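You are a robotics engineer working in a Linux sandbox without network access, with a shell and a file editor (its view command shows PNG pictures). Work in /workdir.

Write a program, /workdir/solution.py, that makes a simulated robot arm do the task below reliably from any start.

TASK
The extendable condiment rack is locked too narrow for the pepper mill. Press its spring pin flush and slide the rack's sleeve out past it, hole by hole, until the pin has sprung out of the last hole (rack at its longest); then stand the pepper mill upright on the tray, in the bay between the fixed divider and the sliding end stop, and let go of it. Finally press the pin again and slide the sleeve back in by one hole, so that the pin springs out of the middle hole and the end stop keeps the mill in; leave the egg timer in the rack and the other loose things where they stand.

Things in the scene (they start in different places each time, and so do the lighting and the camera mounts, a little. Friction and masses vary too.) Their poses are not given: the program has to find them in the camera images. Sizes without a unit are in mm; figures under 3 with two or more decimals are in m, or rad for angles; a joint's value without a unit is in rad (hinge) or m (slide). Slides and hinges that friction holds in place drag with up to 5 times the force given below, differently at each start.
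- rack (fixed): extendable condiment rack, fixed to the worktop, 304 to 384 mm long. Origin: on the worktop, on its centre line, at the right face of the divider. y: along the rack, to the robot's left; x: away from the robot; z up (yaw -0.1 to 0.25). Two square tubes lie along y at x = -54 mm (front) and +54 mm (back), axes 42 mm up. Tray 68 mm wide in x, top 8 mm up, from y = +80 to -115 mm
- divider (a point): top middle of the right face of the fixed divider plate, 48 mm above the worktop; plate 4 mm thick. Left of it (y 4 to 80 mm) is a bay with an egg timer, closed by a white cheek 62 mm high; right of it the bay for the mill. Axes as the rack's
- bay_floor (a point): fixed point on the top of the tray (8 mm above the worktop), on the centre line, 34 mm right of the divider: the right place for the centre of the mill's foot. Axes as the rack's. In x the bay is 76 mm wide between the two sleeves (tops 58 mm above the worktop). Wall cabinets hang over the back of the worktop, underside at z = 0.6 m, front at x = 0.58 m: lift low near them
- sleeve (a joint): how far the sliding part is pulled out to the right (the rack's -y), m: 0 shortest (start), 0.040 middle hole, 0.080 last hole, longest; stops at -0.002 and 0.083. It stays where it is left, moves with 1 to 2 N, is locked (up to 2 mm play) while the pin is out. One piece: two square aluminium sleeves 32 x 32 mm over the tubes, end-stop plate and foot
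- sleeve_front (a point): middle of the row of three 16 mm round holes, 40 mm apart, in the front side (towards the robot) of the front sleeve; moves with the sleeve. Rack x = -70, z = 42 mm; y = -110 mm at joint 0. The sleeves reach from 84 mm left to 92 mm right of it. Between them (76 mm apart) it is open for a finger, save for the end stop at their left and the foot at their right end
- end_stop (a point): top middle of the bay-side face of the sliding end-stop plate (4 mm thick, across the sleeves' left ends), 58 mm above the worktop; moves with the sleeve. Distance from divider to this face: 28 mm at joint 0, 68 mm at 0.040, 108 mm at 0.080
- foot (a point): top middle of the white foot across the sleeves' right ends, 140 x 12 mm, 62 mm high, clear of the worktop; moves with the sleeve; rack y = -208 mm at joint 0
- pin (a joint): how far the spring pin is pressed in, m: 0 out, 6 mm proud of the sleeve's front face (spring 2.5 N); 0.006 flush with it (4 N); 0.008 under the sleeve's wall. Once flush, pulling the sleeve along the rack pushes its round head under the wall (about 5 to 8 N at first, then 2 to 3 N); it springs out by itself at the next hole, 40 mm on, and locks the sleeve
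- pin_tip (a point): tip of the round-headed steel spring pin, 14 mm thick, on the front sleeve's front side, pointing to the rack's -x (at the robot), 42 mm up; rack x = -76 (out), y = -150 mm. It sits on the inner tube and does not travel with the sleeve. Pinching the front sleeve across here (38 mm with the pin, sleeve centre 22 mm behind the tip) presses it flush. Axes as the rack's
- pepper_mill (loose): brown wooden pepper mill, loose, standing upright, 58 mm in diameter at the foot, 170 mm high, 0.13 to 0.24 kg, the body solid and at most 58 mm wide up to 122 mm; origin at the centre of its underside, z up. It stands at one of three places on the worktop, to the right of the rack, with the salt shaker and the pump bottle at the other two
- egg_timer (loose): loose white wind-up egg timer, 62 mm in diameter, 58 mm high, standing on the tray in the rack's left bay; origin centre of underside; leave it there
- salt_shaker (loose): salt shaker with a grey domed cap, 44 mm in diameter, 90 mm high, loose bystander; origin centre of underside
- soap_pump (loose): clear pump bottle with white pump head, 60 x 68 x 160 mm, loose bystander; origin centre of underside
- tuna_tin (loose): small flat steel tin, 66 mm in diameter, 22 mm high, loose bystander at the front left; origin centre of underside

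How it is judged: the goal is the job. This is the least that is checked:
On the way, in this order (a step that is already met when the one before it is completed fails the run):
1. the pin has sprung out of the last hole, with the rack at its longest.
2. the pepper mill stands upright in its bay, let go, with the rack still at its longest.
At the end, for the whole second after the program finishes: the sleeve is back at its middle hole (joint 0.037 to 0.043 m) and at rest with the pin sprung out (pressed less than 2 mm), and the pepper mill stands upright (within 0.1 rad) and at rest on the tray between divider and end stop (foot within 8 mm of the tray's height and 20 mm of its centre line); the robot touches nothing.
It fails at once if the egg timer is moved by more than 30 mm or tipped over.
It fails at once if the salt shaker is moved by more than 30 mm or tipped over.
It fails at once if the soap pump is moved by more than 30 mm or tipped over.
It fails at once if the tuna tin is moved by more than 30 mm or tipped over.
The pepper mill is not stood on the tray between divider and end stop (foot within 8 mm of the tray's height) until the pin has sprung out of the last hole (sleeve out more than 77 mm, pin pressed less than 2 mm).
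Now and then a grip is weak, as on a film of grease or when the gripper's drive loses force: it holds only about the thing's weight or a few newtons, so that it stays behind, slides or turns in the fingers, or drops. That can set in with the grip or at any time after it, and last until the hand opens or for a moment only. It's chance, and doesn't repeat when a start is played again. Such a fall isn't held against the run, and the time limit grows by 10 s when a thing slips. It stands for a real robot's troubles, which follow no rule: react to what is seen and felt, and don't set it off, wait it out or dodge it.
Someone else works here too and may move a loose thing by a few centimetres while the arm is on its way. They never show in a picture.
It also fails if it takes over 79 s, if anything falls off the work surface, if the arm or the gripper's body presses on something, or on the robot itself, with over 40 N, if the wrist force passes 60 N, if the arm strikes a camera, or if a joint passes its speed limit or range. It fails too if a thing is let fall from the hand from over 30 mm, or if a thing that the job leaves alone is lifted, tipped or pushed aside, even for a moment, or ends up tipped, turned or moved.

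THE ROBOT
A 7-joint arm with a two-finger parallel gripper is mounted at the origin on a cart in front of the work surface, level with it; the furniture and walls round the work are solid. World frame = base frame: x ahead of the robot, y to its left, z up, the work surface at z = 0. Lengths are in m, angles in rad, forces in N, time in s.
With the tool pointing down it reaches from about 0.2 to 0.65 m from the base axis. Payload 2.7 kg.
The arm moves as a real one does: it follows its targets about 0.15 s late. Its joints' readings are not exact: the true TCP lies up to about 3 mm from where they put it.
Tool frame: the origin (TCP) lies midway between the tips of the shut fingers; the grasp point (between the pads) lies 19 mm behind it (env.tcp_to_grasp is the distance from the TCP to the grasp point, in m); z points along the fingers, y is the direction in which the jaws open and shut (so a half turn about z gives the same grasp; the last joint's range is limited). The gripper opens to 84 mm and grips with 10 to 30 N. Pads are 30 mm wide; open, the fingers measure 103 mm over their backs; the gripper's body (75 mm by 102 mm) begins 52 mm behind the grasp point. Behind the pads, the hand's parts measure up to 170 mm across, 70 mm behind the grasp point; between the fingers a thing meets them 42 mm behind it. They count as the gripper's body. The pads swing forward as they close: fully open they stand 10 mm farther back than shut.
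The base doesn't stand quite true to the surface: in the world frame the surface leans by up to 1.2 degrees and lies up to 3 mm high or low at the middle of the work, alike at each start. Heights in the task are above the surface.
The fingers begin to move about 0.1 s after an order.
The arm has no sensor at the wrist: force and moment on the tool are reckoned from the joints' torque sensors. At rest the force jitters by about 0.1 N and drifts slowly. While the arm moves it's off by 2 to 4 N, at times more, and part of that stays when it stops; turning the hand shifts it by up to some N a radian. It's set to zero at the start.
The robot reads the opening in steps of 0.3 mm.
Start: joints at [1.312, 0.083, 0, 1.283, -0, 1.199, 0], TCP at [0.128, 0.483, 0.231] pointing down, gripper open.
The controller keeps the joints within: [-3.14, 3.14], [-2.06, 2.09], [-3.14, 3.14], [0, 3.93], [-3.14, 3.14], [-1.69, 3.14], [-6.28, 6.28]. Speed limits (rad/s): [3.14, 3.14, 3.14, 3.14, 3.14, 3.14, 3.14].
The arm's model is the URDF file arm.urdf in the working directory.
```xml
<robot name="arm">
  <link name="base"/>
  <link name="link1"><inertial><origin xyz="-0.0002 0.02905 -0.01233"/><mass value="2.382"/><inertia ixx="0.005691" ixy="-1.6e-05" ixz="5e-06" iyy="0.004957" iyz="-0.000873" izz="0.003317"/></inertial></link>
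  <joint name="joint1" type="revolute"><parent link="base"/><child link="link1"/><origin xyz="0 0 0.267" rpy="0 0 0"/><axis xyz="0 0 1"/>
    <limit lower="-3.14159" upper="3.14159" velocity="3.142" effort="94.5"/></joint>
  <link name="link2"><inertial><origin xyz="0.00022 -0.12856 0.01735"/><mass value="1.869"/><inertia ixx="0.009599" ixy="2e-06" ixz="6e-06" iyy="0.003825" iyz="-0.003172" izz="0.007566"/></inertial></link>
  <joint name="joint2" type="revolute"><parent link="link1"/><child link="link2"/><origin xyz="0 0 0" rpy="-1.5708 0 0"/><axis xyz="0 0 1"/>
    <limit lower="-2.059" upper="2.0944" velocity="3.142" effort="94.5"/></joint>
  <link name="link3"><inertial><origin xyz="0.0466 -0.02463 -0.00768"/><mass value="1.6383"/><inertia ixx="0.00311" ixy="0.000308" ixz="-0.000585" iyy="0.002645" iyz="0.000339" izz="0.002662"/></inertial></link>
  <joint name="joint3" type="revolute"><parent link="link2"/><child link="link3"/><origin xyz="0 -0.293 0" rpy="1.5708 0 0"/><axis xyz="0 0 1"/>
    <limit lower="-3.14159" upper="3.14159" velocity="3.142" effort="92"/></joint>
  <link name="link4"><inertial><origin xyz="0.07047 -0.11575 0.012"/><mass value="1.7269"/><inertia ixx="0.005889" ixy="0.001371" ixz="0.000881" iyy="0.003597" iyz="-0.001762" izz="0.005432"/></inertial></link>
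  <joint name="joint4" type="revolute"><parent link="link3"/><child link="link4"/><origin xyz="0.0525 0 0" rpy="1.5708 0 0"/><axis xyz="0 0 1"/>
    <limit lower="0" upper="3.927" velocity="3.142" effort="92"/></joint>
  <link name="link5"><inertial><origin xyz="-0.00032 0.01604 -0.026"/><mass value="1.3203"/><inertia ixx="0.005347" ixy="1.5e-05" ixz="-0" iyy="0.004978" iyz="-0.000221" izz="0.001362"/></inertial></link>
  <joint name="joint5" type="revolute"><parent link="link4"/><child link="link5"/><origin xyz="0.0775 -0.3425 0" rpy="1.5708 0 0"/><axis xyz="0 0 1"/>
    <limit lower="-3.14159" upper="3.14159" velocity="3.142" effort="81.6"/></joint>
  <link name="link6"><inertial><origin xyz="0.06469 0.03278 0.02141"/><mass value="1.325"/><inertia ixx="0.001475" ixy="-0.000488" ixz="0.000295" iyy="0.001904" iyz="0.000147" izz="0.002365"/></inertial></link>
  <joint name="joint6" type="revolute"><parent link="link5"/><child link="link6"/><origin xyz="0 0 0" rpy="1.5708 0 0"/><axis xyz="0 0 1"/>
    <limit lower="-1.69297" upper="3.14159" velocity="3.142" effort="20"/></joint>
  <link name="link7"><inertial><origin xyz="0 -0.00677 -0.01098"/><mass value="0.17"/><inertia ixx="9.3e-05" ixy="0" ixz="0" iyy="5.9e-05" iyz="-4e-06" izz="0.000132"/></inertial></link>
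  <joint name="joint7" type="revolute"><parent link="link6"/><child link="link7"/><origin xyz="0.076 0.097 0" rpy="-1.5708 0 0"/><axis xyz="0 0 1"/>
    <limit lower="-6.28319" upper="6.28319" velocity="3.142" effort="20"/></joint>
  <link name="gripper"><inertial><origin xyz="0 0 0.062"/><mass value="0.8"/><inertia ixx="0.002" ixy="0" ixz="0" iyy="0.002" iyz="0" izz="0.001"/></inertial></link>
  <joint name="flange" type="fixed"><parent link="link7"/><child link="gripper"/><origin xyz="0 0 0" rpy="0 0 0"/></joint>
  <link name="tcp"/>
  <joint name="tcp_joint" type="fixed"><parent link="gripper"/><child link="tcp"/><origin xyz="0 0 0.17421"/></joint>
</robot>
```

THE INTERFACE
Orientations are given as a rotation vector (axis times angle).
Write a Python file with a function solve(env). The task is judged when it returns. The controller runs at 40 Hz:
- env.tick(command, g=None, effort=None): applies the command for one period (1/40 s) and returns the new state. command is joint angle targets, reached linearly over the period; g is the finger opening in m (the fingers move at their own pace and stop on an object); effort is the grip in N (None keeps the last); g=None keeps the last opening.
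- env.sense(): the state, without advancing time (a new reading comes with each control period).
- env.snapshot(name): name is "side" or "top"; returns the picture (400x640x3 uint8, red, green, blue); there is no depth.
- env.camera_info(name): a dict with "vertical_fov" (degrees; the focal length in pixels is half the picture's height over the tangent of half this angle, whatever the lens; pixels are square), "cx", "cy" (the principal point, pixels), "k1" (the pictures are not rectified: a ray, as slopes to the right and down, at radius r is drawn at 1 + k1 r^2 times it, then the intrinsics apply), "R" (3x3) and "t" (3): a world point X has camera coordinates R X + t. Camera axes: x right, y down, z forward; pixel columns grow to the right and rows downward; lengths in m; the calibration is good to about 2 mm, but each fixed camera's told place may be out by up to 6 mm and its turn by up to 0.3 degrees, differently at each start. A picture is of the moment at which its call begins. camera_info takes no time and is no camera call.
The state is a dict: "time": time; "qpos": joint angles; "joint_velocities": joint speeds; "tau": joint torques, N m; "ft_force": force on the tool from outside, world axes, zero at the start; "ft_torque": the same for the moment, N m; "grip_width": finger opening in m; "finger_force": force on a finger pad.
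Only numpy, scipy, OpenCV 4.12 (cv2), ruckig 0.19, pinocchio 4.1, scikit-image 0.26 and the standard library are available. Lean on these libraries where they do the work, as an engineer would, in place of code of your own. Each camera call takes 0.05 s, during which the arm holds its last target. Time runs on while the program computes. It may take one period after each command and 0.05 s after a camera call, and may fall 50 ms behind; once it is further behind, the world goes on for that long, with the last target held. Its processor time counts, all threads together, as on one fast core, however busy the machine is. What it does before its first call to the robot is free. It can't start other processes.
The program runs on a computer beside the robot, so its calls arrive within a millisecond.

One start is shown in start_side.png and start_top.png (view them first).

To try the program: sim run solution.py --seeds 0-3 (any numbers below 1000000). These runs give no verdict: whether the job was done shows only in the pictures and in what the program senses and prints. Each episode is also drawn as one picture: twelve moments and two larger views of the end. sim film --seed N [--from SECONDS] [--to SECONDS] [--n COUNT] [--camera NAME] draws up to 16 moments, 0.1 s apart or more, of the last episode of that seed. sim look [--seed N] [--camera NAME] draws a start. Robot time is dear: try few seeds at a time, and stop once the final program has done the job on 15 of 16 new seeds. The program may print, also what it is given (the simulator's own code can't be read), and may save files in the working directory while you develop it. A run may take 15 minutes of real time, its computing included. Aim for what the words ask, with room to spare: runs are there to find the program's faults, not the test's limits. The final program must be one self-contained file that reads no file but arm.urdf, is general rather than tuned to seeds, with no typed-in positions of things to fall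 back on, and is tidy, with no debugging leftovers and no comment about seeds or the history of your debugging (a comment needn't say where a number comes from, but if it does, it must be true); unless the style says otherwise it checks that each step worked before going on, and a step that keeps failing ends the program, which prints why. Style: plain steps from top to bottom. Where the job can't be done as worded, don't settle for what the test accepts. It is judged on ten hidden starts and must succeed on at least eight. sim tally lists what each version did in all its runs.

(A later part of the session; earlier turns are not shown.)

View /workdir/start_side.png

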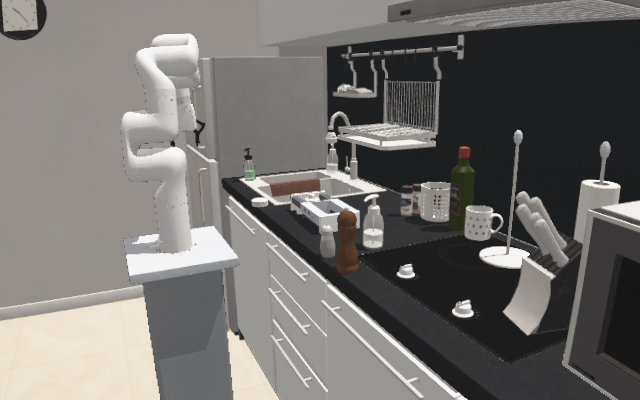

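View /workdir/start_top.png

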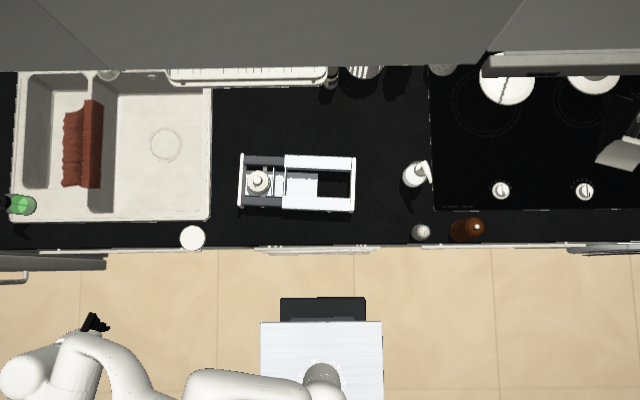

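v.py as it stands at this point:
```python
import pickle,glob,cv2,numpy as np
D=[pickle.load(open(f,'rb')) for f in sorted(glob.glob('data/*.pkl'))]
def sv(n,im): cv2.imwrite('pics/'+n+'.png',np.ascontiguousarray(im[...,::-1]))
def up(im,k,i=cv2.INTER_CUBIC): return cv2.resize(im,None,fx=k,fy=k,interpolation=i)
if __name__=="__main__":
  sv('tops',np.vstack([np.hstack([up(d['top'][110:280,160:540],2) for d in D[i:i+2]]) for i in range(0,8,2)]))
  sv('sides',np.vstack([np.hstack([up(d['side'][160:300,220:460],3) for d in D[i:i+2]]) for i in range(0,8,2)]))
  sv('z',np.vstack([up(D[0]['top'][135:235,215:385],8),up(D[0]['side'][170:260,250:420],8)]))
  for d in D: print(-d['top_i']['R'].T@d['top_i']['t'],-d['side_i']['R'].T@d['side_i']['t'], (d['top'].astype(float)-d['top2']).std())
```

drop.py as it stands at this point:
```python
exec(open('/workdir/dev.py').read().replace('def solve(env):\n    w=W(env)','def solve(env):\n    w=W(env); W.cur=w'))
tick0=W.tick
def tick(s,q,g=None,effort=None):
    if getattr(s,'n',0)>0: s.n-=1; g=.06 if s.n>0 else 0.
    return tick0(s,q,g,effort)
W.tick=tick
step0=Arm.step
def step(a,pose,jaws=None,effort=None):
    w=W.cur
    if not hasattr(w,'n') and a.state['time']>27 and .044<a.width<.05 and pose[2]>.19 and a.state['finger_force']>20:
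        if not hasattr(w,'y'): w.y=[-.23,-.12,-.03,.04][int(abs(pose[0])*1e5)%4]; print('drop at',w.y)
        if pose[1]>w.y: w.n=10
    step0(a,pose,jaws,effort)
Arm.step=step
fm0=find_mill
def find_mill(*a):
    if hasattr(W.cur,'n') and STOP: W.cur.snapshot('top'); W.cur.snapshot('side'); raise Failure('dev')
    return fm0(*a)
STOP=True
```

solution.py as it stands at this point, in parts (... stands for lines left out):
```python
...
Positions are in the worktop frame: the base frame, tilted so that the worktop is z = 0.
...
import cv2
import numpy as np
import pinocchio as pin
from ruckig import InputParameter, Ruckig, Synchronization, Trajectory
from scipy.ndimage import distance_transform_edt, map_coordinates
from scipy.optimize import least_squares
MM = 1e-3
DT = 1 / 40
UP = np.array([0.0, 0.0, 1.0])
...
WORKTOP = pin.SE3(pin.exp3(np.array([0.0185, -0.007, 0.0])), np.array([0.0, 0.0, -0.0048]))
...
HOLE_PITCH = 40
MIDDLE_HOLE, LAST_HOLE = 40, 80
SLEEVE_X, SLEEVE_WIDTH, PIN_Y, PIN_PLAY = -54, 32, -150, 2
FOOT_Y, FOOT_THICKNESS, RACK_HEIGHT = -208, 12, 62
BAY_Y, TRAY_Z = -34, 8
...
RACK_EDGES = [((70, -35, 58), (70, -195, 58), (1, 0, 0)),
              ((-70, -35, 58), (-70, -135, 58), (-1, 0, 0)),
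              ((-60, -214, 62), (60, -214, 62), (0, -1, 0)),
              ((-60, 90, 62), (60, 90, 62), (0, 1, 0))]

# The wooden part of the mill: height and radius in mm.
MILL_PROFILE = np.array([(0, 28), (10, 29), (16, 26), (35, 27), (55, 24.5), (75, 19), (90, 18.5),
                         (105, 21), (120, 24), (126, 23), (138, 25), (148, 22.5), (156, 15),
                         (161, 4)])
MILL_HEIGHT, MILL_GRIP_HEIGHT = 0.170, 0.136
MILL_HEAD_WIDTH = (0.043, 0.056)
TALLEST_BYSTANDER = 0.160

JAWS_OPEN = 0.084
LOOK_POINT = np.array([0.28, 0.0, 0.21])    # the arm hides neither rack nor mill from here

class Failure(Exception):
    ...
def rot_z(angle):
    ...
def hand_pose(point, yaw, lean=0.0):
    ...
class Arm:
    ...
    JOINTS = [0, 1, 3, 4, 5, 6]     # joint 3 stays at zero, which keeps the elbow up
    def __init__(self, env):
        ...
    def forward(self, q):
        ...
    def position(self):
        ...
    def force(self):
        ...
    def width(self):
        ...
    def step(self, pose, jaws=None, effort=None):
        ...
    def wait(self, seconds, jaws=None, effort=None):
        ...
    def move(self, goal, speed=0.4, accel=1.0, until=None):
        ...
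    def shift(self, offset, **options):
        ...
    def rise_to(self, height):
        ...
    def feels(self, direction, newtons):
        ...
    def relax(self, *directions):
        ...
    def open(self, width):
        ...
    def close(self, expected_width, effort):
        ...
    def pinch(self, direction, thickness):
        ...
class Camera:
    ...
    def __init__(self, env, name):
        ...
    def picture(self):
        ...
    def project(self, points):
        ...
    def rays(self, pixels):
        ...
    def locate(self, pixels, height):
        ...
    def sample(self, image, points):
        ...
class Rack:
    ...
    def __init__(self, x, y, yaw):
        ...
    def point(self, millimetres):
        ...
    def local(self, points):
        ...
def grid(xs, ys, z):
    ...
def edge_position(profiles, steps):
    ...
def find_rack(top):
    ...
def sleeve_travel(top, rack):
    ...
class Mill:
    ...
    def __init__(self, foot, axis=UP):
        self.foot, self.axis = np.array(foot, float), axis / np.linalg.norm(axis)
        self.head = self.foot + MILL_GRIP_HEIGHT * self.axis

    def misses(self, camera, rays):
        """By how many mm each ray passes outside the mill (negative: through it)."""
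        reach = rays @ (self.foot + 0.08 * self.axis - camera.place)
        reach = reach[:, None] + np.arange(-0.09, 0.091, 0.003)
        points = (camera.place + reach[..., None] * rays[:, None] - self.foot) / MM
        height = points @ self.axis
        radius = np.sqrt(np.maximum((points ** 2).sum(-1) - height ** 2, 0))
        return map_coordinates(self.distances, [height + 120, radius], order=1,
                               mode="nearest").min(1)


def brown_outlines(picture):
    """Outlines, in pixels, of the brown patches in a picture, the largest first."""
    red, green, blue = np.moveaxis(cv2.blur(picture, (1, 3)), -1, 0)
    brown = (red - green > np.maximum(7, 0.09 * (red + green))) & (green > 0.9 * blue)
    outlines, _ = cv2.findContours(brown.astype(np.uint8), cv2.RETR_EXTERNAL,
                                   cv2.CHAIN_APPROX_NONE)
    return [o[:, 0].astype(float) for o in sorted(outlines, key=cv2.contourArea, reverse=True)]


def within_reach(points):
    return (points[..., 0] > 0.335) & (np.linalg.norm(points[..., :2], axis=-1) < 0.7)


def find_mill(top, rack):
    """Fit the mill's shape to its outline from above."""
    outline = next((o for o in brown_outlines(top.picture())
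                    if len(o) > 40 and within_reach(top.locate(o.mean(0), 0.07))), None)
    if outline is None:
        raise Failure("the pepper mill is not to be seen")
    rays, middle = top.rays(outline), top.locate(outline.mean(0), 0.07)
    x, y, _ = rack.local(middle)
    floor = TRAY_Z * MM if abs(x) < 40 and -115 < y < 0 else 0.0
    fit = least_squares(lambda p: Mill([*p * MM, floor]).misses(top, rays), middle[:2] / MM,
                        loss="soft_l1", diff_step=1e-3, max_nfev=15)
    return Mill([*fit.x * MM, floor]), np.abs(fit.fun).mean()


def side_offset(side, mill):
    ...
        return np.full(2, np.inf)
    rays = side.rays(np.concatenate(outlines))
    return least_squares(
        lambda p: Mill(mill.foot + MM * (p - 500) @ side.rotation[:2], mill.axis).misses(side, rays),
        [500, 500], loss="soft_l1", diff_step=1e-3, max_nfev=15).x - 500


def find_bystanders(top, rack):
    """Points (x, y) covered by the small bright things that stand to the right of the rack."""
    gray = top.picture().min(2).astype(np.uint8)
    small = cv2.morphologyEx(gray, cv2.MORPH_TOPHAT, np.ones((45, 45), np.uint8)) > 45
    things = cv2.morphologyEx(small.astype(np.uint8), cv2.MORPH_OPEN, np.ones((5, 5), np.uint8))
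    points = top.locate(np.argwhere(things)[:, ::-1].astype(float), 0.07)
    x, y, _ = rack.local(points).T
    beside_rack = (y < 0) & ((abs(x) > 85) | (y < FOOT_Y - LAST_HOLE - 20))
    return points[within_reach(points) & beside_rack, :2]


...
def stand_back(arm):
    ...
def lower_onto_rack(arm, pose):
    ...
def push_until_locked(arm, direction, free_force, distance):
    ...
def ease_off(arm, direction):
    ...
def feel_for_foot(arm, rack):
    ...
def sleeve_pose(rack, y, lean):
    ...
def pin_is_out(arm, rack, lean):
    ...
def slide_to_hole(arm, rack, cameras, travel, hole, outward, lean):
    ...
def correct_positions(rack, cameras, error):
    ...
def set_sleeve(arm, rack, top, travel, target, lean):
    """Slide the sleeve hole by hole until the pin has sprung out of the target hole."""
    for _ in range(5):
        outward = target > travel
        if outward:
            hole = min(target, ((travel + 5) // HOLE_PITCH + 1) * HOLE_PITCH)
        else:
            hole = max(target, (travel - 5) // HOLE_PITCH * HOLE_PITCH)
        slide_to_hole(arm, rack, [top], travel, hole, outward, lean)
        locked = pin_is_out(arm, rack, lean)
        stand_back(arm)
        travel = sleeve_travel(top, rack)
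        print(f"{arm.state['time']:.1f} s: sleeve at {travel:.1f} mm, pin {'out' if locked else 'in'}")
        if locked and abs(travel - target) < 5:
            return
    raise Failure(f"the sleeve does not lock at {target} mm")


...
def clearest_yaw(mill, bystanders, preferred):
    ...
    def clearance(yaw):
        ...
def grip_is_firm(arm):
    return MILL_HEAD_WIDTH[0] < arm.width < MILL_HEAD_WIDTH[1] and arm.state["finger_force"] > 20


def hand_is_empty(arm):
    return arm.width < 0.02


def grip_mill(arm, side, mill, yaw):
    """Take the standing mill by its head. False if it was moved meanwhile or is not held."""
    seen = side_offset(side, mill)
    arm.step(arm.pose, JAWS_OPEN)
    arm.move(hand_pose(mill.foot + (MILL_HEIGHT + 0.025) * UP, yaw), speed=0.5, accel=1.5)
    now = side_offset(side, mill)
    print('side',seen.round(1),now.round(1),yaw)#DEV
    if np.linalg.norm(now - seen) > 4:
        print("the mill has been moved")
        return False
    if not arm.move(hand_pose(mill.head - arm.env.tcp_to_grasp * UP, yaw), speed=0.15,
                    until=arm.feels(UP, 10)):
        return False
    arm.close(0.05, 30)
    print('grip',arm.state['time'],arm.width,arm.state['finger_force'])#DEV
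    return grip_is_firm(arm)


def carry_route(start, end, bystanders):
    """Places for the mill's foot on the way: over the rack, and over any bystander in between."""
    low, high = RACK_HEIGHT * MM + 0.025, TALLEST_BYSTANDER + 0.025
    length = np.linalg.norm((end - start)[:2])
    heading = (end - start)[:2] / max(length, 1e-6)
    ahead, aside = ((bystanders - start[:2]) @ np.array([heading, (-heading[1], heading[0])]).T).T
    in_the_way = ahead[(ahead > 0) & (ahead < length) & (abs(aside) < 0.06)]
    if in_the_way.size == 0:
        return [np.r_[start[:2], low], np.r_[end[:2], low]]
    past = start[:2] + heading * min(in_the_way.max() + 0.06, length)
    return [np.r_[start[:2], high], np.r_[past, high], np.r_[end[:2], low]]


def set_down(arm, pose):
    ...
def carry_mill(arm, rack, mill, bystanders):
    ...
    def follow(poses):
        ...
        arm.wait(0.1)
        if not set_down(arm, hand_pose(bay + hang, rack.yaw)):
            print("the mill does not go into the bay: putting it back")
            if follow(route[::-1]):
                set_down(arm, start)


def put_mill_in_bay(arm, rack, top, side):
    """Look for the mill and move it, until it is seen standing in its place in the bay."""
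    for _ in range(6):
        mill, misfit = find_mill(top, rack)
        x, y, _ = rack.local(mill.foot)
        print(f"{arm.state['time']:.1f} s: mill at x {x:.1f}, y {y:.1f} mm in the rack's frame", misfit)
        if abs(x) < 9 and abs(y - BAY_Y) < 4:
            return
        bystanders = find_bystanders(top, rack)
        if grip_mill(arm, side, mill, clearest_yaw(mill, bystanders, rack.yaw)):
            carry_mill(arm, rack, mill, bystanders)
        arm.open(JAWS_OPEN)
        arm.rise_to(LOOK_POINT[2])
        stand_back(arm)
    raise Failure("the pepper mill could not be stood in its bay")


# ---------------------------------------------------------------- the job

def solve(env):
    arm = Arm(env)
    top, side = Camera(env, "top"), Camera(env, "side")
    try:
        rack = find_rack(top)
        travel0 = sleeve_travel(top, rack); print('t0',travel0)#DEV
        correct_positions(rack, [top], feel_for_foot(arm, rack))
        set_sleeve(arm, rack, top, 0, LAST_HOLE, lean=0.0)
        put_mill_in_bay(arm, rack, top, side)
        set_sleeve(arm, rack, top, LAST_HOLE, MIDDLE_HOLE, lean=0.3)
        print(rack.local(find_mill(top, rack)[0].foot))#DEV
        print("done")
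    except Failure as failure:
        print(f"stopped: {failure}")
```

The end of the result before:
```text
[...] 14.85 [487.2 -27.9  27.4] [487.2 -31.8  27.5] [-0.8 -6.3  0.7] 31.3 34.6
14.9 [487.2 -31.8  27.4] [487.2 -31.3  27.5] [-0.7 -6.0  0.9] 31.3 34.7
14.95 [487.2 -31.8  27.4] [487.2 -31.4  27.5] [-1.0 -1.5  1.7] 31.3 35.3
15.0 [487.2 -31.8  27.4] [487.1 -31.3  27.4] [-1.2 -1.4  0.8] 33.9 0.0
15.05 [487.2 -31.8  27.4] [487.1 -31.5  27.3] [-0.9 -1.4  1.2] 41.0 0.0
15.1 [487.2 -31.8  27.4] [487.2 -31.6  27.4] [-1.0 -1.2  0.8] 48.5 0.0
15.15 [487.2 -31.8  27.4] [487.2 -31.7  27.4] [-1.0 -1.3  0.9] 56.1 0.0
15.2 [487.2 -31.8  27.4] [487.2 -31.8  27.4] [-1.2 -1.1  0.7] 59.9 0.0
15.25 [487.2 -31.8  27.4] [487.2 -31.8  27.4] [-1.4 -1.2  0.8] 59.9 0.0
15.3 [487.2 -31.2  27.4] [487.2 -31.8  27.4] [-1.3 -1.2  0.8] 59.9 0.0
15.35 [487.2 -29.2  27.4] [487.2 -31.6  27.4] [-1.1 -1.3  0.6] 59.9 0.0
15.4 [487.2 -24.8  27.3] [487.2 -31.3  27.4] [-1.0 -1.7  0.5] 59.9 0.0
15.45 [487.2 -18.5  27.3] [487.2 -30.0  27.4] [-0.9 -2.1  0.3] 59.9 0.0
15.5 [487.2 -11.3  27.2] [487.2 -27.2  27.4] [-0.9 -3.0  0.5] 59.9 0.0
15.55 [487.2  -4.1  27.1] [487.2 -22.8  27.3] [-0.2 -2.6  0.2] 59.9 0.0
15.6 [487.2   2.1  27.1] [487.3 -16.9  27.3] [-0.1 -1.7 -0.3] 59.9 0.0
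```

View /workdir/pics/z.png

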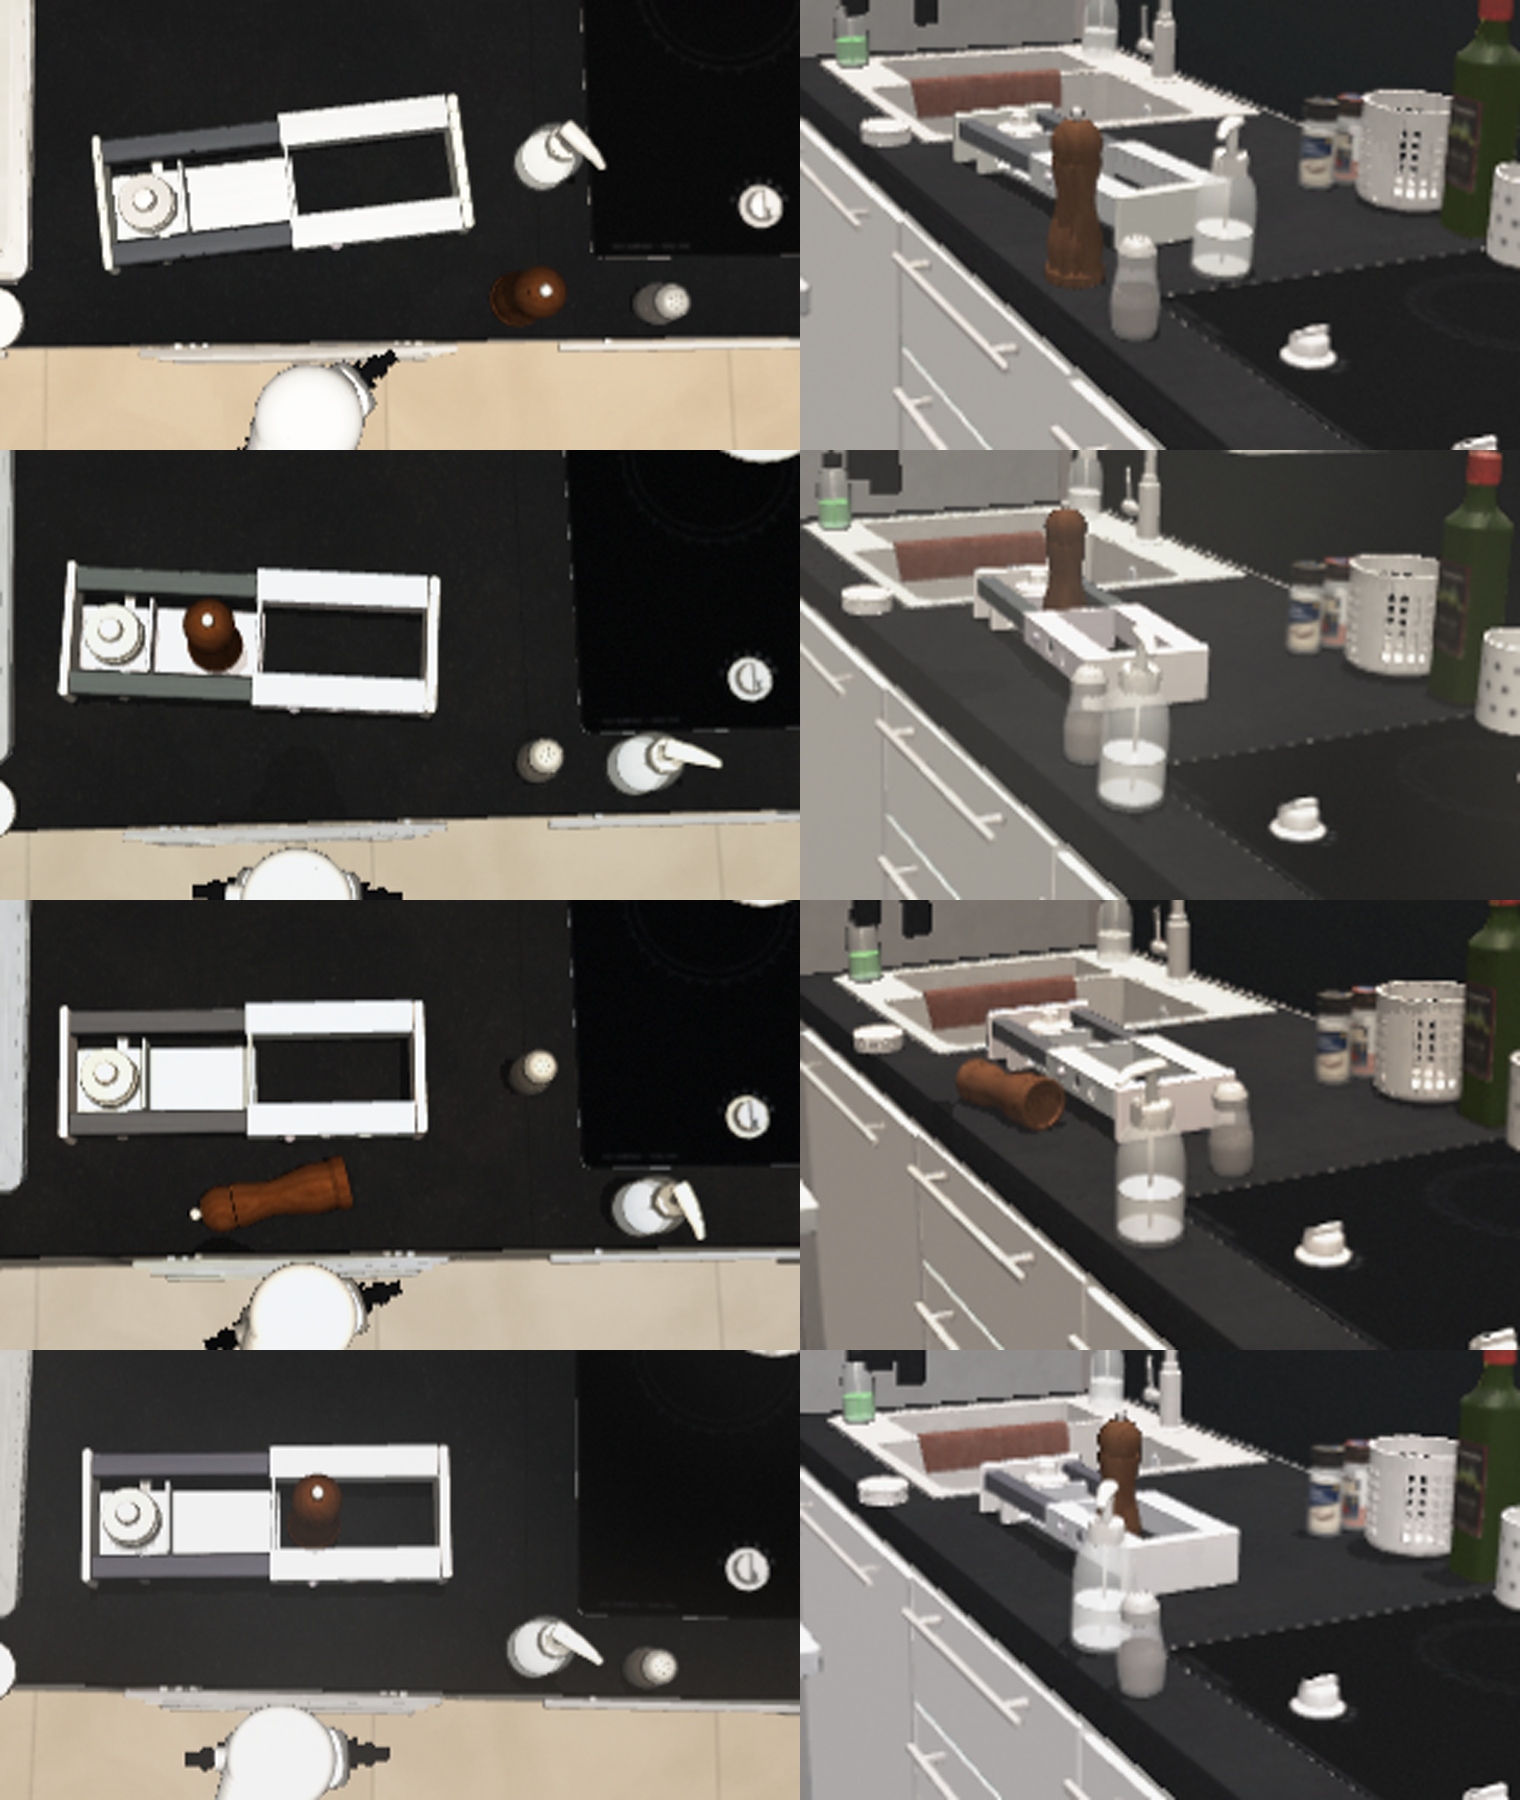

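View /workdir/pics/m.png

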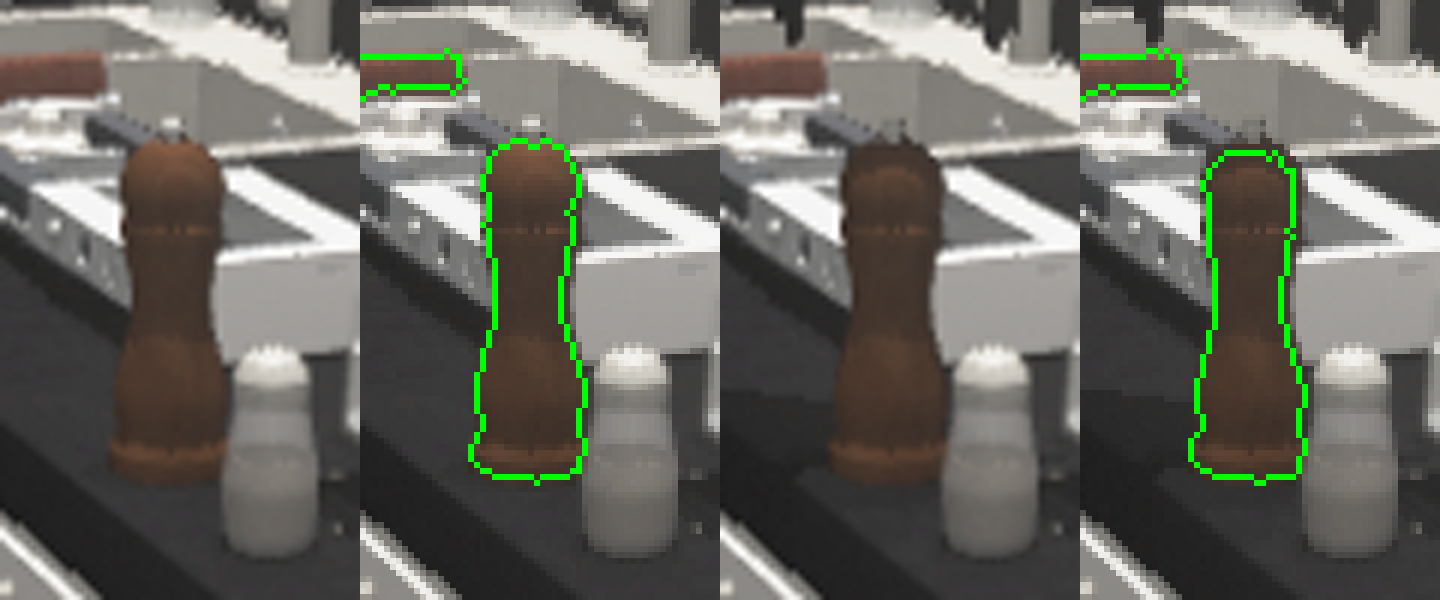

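```bash
cd /workdir; python - <<'E'
s=open('solution.py').read()
def rep(a,b):
    global s
    assert s.count(a)==1,a
    s=s.replace(a,b)
a=s.index("def find_mill"); b=s.index("def find_bystanders")
s=s[:a]+'''def fit(residuals, guess):
    """Robust least squares on parameters of the order of millimetres. Returns (cost, values)."""
    result = least_squares(lambda p: residuals(p - 1000), np.add(guess, 1000), loss="soft_l1",
                           diff_step=3e-4, ftol=1e-3, max_nfev=20)
    return result.cost, result.x - 1000


def side_rays(side, mill):
    """Rays through the brown outlines that the side camera sees round about this mill."""
    middle = side.project(mill.middle)
    outlines = [o for o in brown_outlines(side.picture())
                if len(o) > 20 and np.linalg.norm(o.mean(0) - middle) < 30]
    return side.rays(np.concatenate(outlines + [np.empty((0, 2))]))


def side_offset(side, mill):
    """How far across its view the side camera sees the mill from this pose."""
    rays, across = side_rays(side, mill), MM * side.rotation[:2]
    if len(rays) == 0:
        return np.zeros(3)
    return fit(lambda p: Mill(mill.foot + p @ across, mill.axis).misses(side, rays),
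               [0, 0])[1] @ across


def find_mill(top, side, rack):
    """Fit the mill's shape to its outline: standing if that fits, else in any pose."""
    outline = next((o for o in brown_outlines(top.picture())
                    if len(o) > 40 and within_reach(top.locate(o.mean(0), 0.07))), None)
    if outline is None:
        raise Failure("the pepper mill is not to be seen")
    rays, plan = top.rays(outline), top.locate(outline, 0.05)
    middle = plan.mean(0)
    x, y, _ = rack.local(middle)
    floor = TRAY_Z if abs(x) < 40 and -130 < y < 0 else 0

    def standing(p):
        return Mill(np.r_[p, floor] * MM)

    cost, place = fit(lambda p: standing(p).misses(top, rays), middle[:2] / MM)
    print('cost',cost/len(rays))#DEV
    if cost < 0.8 * len(rays):
        return standing(place)

    def fallen(p):
        return Mill(p[:3] * MM, pin.exp3(np.r_[p[3:] / 100, 0]) @ UP)

    def residuals(p):
        mill = fallen(p)
        return np.r_[mill.misses(top, rays), mill.misses(side, more_rays), (p[2] - 25) / 10]

    more_rays = side_rays(side, Mill(middle - 0.08 * UP))
    lengthwise = np.linalg.svd(plan - middle, full_matrices=False)[2][0]
    guesses = [np.r_[(middle - 0.07 * np.sin(tilt) * lengthwise)[:2] / MM, 25,
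                     100 * tilt * np.cross(UP, lengthwise)[:2]] for tilt in (-1.4, -0.5, 0.5, 1.4)]
    return fallen(min((fit(residuals, guess) for guess in guesses), key=lambda f: f[0])[1])


'''+s[b:]
rep('''        self.head = self.foot + MILL_GRIP_HEIGHT * self.axis
''','''        self.middle = self.foot + MILL_HEIGHT / 2 * self.axis
        self.head = self.foot + MILL_GRIP_HEIGHT * self.axis
        self.tilt = np.arccos(self.axis[2])
''')
rep('''        """By how many mm each ray passes outside the mill (negative: through it)."""
        reach = rays @ (self.foot + 0.08 * self.axis - camera.place)''','''        """By how many mm each ray of an outline passes outside the mill.

        Rays through the mill count for less: shadows and things in front shrink its outline.
        """
        reach = rays @ (self.middle - camera.place)''')
rep('''        return map_coordinates(self.distances, [height + 120, radius], order=1,
                               mode="nearest").min(1)''','''        miss = map_coordinates(self.distances, [height + 120, radius], order=1,
                               mode="nearest").min(1)
        return np.where(miss < -2, -2 + 0.3 * (miss + 2), miss)''')
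rep("np.maximum(7, 0.09 * (red + green))","np.maximum(6, 0.075 * (red + green))")
open('solution.py','w').write(s)
E
cat > off2.py <<'E'
from solution import *
import pickle,time,glob
from v import sv,up
np.set_printoptions(precision=1,suppress=True,floatmode='fixed')
class E:
    def __init__(s,I): s.I=I; s.im={}
    def camera_info(s,n): return s.I[n]
    def snapshot(s,n): return s.im[n]
o=[]
for f in sorted(glob.glob('logs/r*.pkl')):
    L,P,I=pickle.load(open(f,'rb')); e=E(I); top,side=Camera(e,'top'),Camera(e,'side')
    T=[p for p in P if p[1]=='top' and p[0]>26]; S=[p for p in P if p[1]=='side']
    e.im['top']=P[0][2]; r=find_rack(top); e.im['top']=T[0][2]; e.im['side']=S[0][2]; print(f)
    m=find_mill(top,side,r); a=side_offset(side,m); side.place-=a; b=side_offset(side,m); e.im['side']=S[1][2]; c=side_offset(side,m); print(' ',r.local(m.foot),a/MM,b/MM,c/MM)
    ray=side.rays(side.project(m.middle)); ray[2]=0; ray/=np.linalg.norm(ray)
    print('   moved 20 mm along view:',np.linalg.norm(side_offset(side,Mill(m.foot+.02*ray)))/MM,np.linalg.norm(side_offset(side,Mill(m.foot-.02*ray)))/MM)
    e.im['top']=T[-1][2]; e.im['side']=S[-1][2]; t=time.time(); m=find_mill(top,side,r); print(' ',r.local(m.foot),r.local(m.head),round(m.tilt,2),round(time.time()-t,2))
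E
python off2.py
```

```text
logs/r17804399.pkl
cost 0.5999902254230122
  [  66.1 -388.2    0.0] [-4.4  2.6  2.4] [0.0 0.0 0.0] [0.0 0.0 0.0]
   moved 20 mm along view: 5.7454439478055646 3.67636652805719
cost 0.6309121797703605
  [  1.6 -34.6   8.0] [  1.6 -34.6 144.0] 0.0 0.02
logs/r17813044.pkl
cost 0.7004959260056591
  [ -89.6 -501.6    0.0] [-3.8  0.4 -4.8] [0.0 0.0 0.2] [-0.2  0.0 -0.3]
   moved 20 mm along view: 8.090715934126989 6.678179917991415
cost 0.7503574854218771
  [  3.3 -33.3   8.0] [  3.3 -33.3 144.0] 0.0 0.02
logs/r17814882.pkl
cost 0.3992353887813788
  [-231.3 -387.9    0.0] [ 9.3 -6.2 -6.3] [ 0.5 -0.2  0.0] [ 0.5 -0.3 -0.1]
   moved 20 mm along view: 7.298611962077348 6.693003451503904
cost 0.8892007475078532
  [-126.5  -28.2  100.8] [-10.5 -41.5 170.6] 1.03 0.57
logs/r18067749.pkl
cost 0.27652498630978006
  [-157.9 -351.4    0.0] [-0.1 -1.9 -6.2] [-0.0  0.0 -0.0] [ 0.0 -0.3 -0.9]
   moved 20 mm along view: 4.805857927198721 2.9846399515351347
cost 0.304740731900199
  [-149.4 -334.6    0.0] [-149.4 -334.6  136.0] 0.0 0.01
logs/r18073022.pkl
cost 0.474339944288253
  [  15.8 -393.1    0.0] [ 7.7 -4.3 -2.3] [0.0 0.0 0.0] [0.1 0.0 0.2]
   moved 20 mm along view: 9.706852480681585 0.0
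cost 1.0248248116893628
  [ -0.1 -70.0 113.5] [-132.9  -41.0  117.5] 1.54 0.59
logs/r18074600.pkl
cost 0.6294675180242639
  [-169.6 -398.1    0.0] [-0.4  0.8  2.1] [-0.0  0.0 -0.0] [ 0.1 -0.1 -0.2]
   moved 20 mm along view: 6.8912973078713735 3.0462028171762507
cost 23.72151952422783
  [-121.6 -191.2   26.4] [-146.5  -92.1  116.1] 0.85 0.42
logs/r18077080.pkl
cost 0.4328411818669988
  [ -19.3 -382.0    0.0] [0.9 0.1 1.6] [0.0 0.0 0.0] [ 0.0 -0.0  0.0]
   moved 20 mm along view: 6.005649575253344 3.4873339660380167
cost 0.8863436096268051
  [  -3.1 -149.8   -1.7] [  -3.9 -153.5  134.3] 0.03 0.48
logs/r18171448.pkl
cost 0.59744316686102
  [-123.8 -419.3    0.0] [-8.6  3.8 -0.1] [0.0 0.0 0.0] [0.0 0.1 0.3]
   moved 20 mm along view: 8.562023269289492 2.602542526392664
cost 0.5712062367286308
  [-124.1 -418.8    0.0] [-124.1 -418.8  136.0] 0.0 0.03
```

```bash
cd /workdir; python - <<'E'
s=open('solution.py').read()
def rep(a,b):
    global s
    assert s.count(a)==1,a
    s=s.replace(a,b)
a=s.index("def fit("); b=s.index("def find_bystanders")
s=s[:a]+'''def fit_mill(camera, outline, mill_at, guess):
    """Fit the two to four values (in mm) that mill_at() makes a mill of. Returns (misfit, mill)."""
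    rays = camera.rays(outline)

    def slopes(p):
        steps = 0.5 * np.eye(len(p))
        return np.transpose([misses(p + step) - misses(p - step) for step in steps])

    def misses(p):
        return mill_at(guess + p * MM).misses(camera, rays)

    result = least_squares(lambda p: misses(p - 10), np.full(len(guess), 10.0),
                           lambda p: slopes(p - 10), loss="soft_l1", ftol=1e-3, max_nfev=25)
    return result.cost / len(rays), mill_at(guess + (result.x - 10) * MM)


def side_offset(side, mill):
    """How far across its view the side camera sees the mill from this pose; NaN if not at all."""
    middle = side.project(mill.middle)
    outlines = [o for o in brown_outlines(side.picture())
                if len(o) > 20 and np.linalg.norm(o.mean(0) - middle) < 30]
    if not outlines:
        return np.full(3, np.nan)
    _, seen = fit_mill(side, np.concatenate(outlines),
                       lambda p: Mill(mill.foot + p @ side.rotation[:2], mill.axis), np.zeros(2))
    return seen.foot - mill.foot


def find_mill(top, rack):
    """Fit the mill's shape to its outline from above: standing, or else lying or leaning."""
    outline = next((o for o in brown_outlines(top.picture())
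                    if len(o) > 40 and within_reach(top.locate(o.mean(0), 0.07))), None)
    if outline is None:
        raise Failure("the pepper mill is not to be seen")
    plan = top.locate(outline, 0.05)
    middle = plan.mean(0)[:2]
    x, y, _ = rack.local(plan.mean(0))
    floor = TRAY_Z * MM if abs(x) < 40 and -130 < y < 0 else 0.0
    on_rack = abs(x) < 70 and FOOT_Y - LAST_HOLE < y < 90

    def standing(p):
        return Mill([*p, floor])

    def lying(p):
        return Mill([*p[:2], MILL_RADIUS + (0.055 if on_rack else 0)], np.r_[p[2:], -0.004])

    def leaning(p):
        sine = np.sin(np.arctan2(np.linalg.norm(p[2:]), 0.1))
        return Mill([*p[:2], floor + MILL_RADIUS * sine], np.r_[p[2:], 0.1])

    misfit, mill = fit_mill(top, outline, standing, middle)
    print('cost',misfit)#DEV
    if misfit < 1.5:
        return mill
    length = 0.07 * np.linalg.svd(plan[:, :2] - middle, full_matrices=False)[2][0]
    fits = [fit_mill(top, outline, lying, np.r_[middle - way, 2 * way]) for way in (length, -length)]
    if on_rack or min(misfit for misfit, _ in fits) > 1.5:
        fits += [fit_mill(top, outline, leaning, np.r_[middle - way / 2, way])
                 for way in (length, -length)]
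    print([(round(c,2),round(m.tilt,2)) for c,m in fits])#DEV
    return min(fits, key=lambda fit: fit[0])[1]


'''+s[b:]
rep("MILL_HEIGHT, MILL_GRIP_HEIGHT = 0.170, 0.136","MILL_HEIGHT, MILL_RADIUS, MILL_GRIP_HEIGHT = 0.170, 0.029, 0.136")
open('solution.py','w').write(s)
E
sed -i 's/find_mill(top,side,r)/find_mill(top,r)/g' off2.py; python off2.py
```

```text
logs/r17804399.pkl
cost 0.6000805212033583
  [  66.1 -388.3    0.0] [-4.4  2.7  2.5] [0.0 0.0 0.0] [-0.0 -0.0 -0.1]
   moved 20 mm along view: 5.795427890311298 3.8451514094086368
cost 0.6287741555864237
  [  1.4 -34.6   8.0] [  1.4 -34.6 144.0] 0.0 0.04
logs/r17813044.pkl
cost 0.6978343527900684
  [ -89.7 -501.6    0.0] [-3.8  0.4 -4.7] [ 0.0 -0.0  0.0] [-0.1 -0.1 -0.5]
   moved 20 mm along view: 8.104765369492231 6.642339305709362
cost 0.749512105048632
  [  3.2 -33.4   8.0] [  3.2 -33.4 144.0] 0.0 0.02
logs/r17814882.pkl
cost 0.3992119085351242
  [-231.3 -387.9    0.0] [10.1 -6.6 -6.2] [-0.1  0.0  0.0] [-0.1 -0.0 -0.2]
   moved 20 mm along view: 7.281714819991156 6.57329590251089
cost 0.883977246725126
  [ -2.2 -35.6   8.0] [ -2.2 -35.6 144.0] 0.0 0.03
logs/r18067749.pkl
cost 0.2765264417689854
  [-158.0 -351.4    0.0] [-0.2 -1.8 -6.2] [-0.0  0.0  0.0] [ 0.1 -0.3 -0.7]
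   moved 20 mm along view: 4.552108010224659 3.125674342721384
cost 0.3047371737466212
  [-149.4 -334.6    0.0] [-149.4 -334.6  136.0] 0.0 0.02
logs/r18073022.pkl
cost 0.47481540992451
  [  15.8 -393.2    0.0] [ 7.7 -4.2 -2.1] [-0.0  0.0  0.0] [ 0.0 -0.0  0.1]
   moved 20 mm along view: 7.0701064394065085 0.5491757123107944
cost 1.0229836104164118
  [ -2.9 -61.7   8.0] [ -2.9 -61.7 144.0] 0.0 0.03
logs/r18074600.pkl
cost 0.6288413596267489
  [-169.7 -398.2    0.0] [-0.5  0.9  2.2] [-0.0  0.0  0.0] [ 0.1 -0.1 -0.2]
   moved 20 mm along view: 6.777292028942648 3.19996002655084
cost 23.7214343801426
[(np.float64(0.45), np.float64(1.64)), (np.float64(1.74), np.float64(1.59))]
  [-116.0 -209.3   29.0] [-142.3  -76.1   20.2] 1.64 0.23
logs/r18077080.pkl
cost 0.43251554372424883
  [ -19.3 -382.0    0.0] [0.9 0.1 1.8] [0.0 0.0 0.0] [0.0 0.0 0.0]
   moved 20 mm along view: 6.225225864569409 3.0840071373397264
cost 0.880962023879001
  [  -3.8 -153.4    0.0] [  -3.8 -153.4  136.0] 0.0 0.04
logs/r18171448.pkl
cost 0.596949806275611
  [-123.9 -419.3    0.0] [-8.5  3.8 -0.1] [ 0.0 -0.0  0.0] [-0.0  0.1  0.3]
   moved 20 mm along view: 10.348508815539121 2.6810940701793347
cost 0.5715106029049833
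  [-124.1 -418.9    0.0] [-124.1 -418.9  136.0] 0.0 0.02
```

```bash
cd /workdir; python - <<'E'
s=open('solution.py').read()
def rep(a,b):
    global s
    assert s.count(a)==1,a
    s=s.replace(a,b)
rep('''        """By how many mm each ray of an outline passes outside the mill.

        Rays through the mill count for less: shadows and things in front shrink its outline.
        """
''','''        """By how many mm each ray passes outside the mill (negative: through it)."""
''')
rep('''        miss = map_coordinates(self.distances, [height + 120, radius], order=1,
                               mode="nearest").min(1)
        return np.where(miss < -2, -2 + 0.3 * (miss + 2), miss)''','''        return map_coordinates(self.distances, [height + 120, radius], order=1,
                               mode="nearest").min(1)''')
rep('''        return Mill([*p[:2], MILL_RADIUS + (0.055 if on_rack else 0)], np.r_[p[2:], -0.004])''','''        return Mill([*p[:2], MILL_RADIUS + (0.055 if on_rack else 0)],
                    np.r_[p[2:], -0.03 * np.linalg.norm(p[2:])])''')
rep("misfit < 1.5","misfit < 2.5"); rep("in fits) > 1.5","in fits) > 2.5")
a=s.index("def grip_mill"); b=s.index("def carry_route")
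s=s[:a]+'''def hover_over(arm, point, yaw, jaws):
    """Bring the open hand above a point, with the fingertips higher than anything there."""
    arm.step(arm.pose, jaws)
    arm.move(hand_pose([*point[:2], LOOK_POINT[2]], yaw), speed=0.5, accel=1.5)


def grip_head(arm, head, effort):
    """Go down from above the mill's head and grip it. False if something is in the way."""
    pose = hand_pose(head - arm.env.tcp_to_grasp * UP, arm.pose[3])
    pose[2] = max(pose[2], 0.004)
    if not arm.move(pose, speed=0.12, until=arm.feels(UP, 10)):
        arm.relax(UP)
        print("the fingers came down on something at the mill")
        return False
    arm.close(0.05, effort)
    print('grip',arm.state['time'],arm.width,arm.state['finger_force'])#DEV
    return MILL_HEAD_WIDTH[0] < arm.width < MILL_HEAD_WIDTH[1]


def stand_mill_up(arm, rack, mill):
    """Raise a fallen mill by its head, held lightly so that it swivels upright between the pads."""
    heading = np.arctan2(mill.axis[1], mill.axis[0])
    head = mill.foot + 0.144 * mill.axis
    hover_over(arm, head, (heading + np.pi / 2) % np.pi - np.pi / 2, 0.07)
    if not grip_head(arm, head, 10):
        return
    forward = rot_z(heading)[:, 0]
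    start=arm.pose.copy()
    arm.env.snapshot('side')
    goal=mill.foot+0.03*forward; goal[2]=0.144-0.0187+0.015
    arm.move(hand_pose((start[:3]+goal)/2+0.02*UP,start[3]),speed=.15); arm.env.snapshot('side')
    arm.move(hand_pose(goal,start[3]),speed=.15); arm.env.snapshot('side')
    arm.wait(.5); arm.env.snapshot('side'); print(arm.width)
    set_down(arm,hand_pose(goal-.015*UP,start[3])); arm.env.snapshot('side')


'''+s[b:]
a=s.index("def put_mill_in_bay"); b=s.index("# ---------------------------------------------------------------- the job")
s=s[:a]+'''def put_mill_in_bay(arm, rack, top, side):
    """Look for the mill and move it, until it is seen standing in its place in the bay."""
    last_seen = np.full(3, np.inf)
    for _ in range(7):
        mill = find_mill(top, rack)
        x, y, _ = rack.local(mill.foot)
        print(f"{arm.state['time']:.1f} s: mill at x {x:.1f}, y {y:.1f} mm in the rack's frame,"
              f" tilted {mill.tilt:.2f} rad")
        if mill.tilt > 0.1:
            stand_mill_up(arm, rack, mill)
        elif abs(x) < 9 and abs(y - BAY_Y) < 4:
            return
        else:
            bystanders = find_bystanders(top, rack)
            seen = side_offset(side, mill)
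            hover_over(arm, mill.head, clearest_yaw(mill, bystanders, rack.yaw), JAWS_OPEN)
            # The arm now hides the mill from above, so the side camera tells if it has been moved.
            # When two looks from above agree, a change in its outline there was only a shadow.
            change = np.linalg.norm(side_offset(side, mill) - seen)
            print('change',change)#DEV
            if change < 3 * MM or np.linalg.norm(mill.foot - last_seen) < 1.5 * MM:
                last_seen = np.full(3, np.inf)
                if grip_head(arm, mill.head, 30):
                    carry_mill(arm, rack, mill, bystanders)
            else:
                print("the mill may have been moved: looking again")
                last_seen = mill.foot
        arm.open(min(arm.width + 0.025, JAWS_OPEN) if not hand_is_empty(arm) else 0.07)
        arm.rise_to(LOOK_POINT[2])
        stand_back(arm)
    raise Failure("the pepper mill could not be stood in its bay")


'''+s[b:]
rep("print(rack.local(find_mill(top, rack)[0].foot))","print(rack.local(find_mill(top, rack).foot))")
rep('''        if locked and abs(travel - target) < 5:
            return
''','''        nearest = round(travel / HOLE_PITCH) * HOLE_PITCH
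        if locked and abs(travel - nearest) < 6:
            travel = nearest
            if travel == target:
                return
''')
open('solution.py','w').write(s)
E
python off2.py; sed -i 's/STOP=True/STOP=False/' drop.py; sim run drop.py --seeds 5
```

```text
logs/r17804399.pkl
cost 0.6435029820448032
  [  66.2 -388.6    0.0] [-4.6  2.7  2.4] [0.0 0.0 0.0] [ 0.0 -0.0 -0.1]
   moved 20 mm along view: 5.831873782043652 5.847867936665546
cost 0.7440865042368013
  [  1.3 -34.5   8.0] [  1.3 -34.5 144.0] 0.0 0.03
logs/r17813044.pkl
cost 0.7164980674436952
  [ -89.6 -501.7    0.0] [-3.6  0.2 -5.2] [0.0 0.0 0.0] [-0.1 -0.1 -0.5]
   moved 20 mm along view: 7.551267467845193 6.416061232027544
cost 0.9241934947888557
  [  2.4 -33.1   8.0] [  2.4 -33.1 144.0] 0.0 0.02
logs/r17814882.pkl
cost 0.4019588844290899
  [-231.2 -387.9    0.0] [ 9.1 -6.2 -6.5] [0.0 0.0 0.0] [-0.0 -0.1 -0.2]
   moved 20 mm along view: 6.934082000329669 5.930047137084583
cost 1.125216009009045
  [  0.0 -35.2   8.0] [  0.0 -35.2 144.0] 0.0 0.03
logs/r18067749.pkl
cost 0.2772371439682003
  [-158.0 -351.4    0.0] [-0.5 -1.4 -5.2] [-0.0  0.0 -0.0] [-0.0 -0.3 -0.9]
   moved 20 mm along view: 6.139644252453441 4.955713101235666
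cost 0.3047534889821928
  [-149.4 -334.6    0.0] [-149.4 -334.6  136.0] 0.0 0.03
logs/r18073022.pkl
cost 0.5001548537466877
  [  15.8 -393.2    0.0] [ 6.1 -3.8 -3.1] [-0.0 -0.0 -0.0] [ 0.0 -0.1 -0.4]
   moved 20 mm along view: 7.024024303171722 2.5411980110161823
cost 1.4606037921521269
  [ -3.2 -63.9   8.0] [ -3.2 -63.9 144.0] 0.0 0.02
logs/r18074600.pkl
cost 0.7234902594751735
  [-169.6 -399.5    0.0] [-1.1  1.2  2.4] [0.0 0.0 0.0] [ 0.0 -0.1 -0.3]
   moved 20 mm along view: 6.565294360164343 5.502869302350643
cost 24.53470016400981
[(np.float64(0.54), np.float64(1.6)), (np.float64(2.08), np.float64(1.6))]
  [-116.1 -209.1   29.0] [-142.7  -75.8   24.9] 1.6 0.26
logs/r18077080.pkl
cost 0.4334953883049803
  [ -19.3 -382.0    0.0] [0.6 0.3 1.7] [0.0 0.0 0.0] [-0.0 -0.0 -0.1]
   moved 20 mm along view: 6.222272755691884 5.651207490071611
cost 1.2720973466626837
  [  -2.4 -152.6    0.0] [  -2.4 -152.6  136.0] 0.0 0.02
logs/r18171448.pkl
cost 0.6663959539164797
  [-123.6 -420.2    0.0] [-7.3  3.0 -0.9] [-0.0 -0.0 -0.0] [-0.3 -0.6 -2.7]
   moved 20 mm along view: 7.761965351066098 1.2201130285425186
cost 0.6529585660536964
  [-123.7 -420.2    0.0] [-123.7 -420.2  136.0] 0.0 0.03
seed 5: ran (36.53 s)
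  peaks (forces smoothed over 0.04 s; joint_speed as a share of its limit): {'wrist_N': 17.74, 'joint_speed': 0.63}
  printed:
    t0 -1.811297831128207
    foot [  -0.  -204.7   42.2] [   0.  -208.6   42.2]
    sleeve [ -51.7 -150.    27.5] 0.031349999999999996
    slid True [ -54.1 -192.    27.5] [-2.4 14.1  3.9]
    pin 1.4482633396983147
    18.3 s: sleeve at 37.5 mm, pin out
    sleeve [ -54.  -150.    27.2] 0.031349999999999996
    slid True [ -54.1 -192.2   27.2] [-2.5 13.9  3. ]
    pin 1.4428624883294106
    28.1 s: sleeve at 77.5 mm, pin out
    cost 0.6853717574778491
    28.1 s: mill at x -169.5, y -399.5 mm in the rack's frame, tilted 0.00 rad
    change 0.00022015178290553784
    grip 31.225 0.047025 30.3519613556427
    drop at -0.12
    the mill has slipped out of the hand
    stopped: the pepper mill is not to be seen
    logs/r18419286.pkl
seed 5 drawn, picture: /workdir/pics/film_20_5.png
1 run
```

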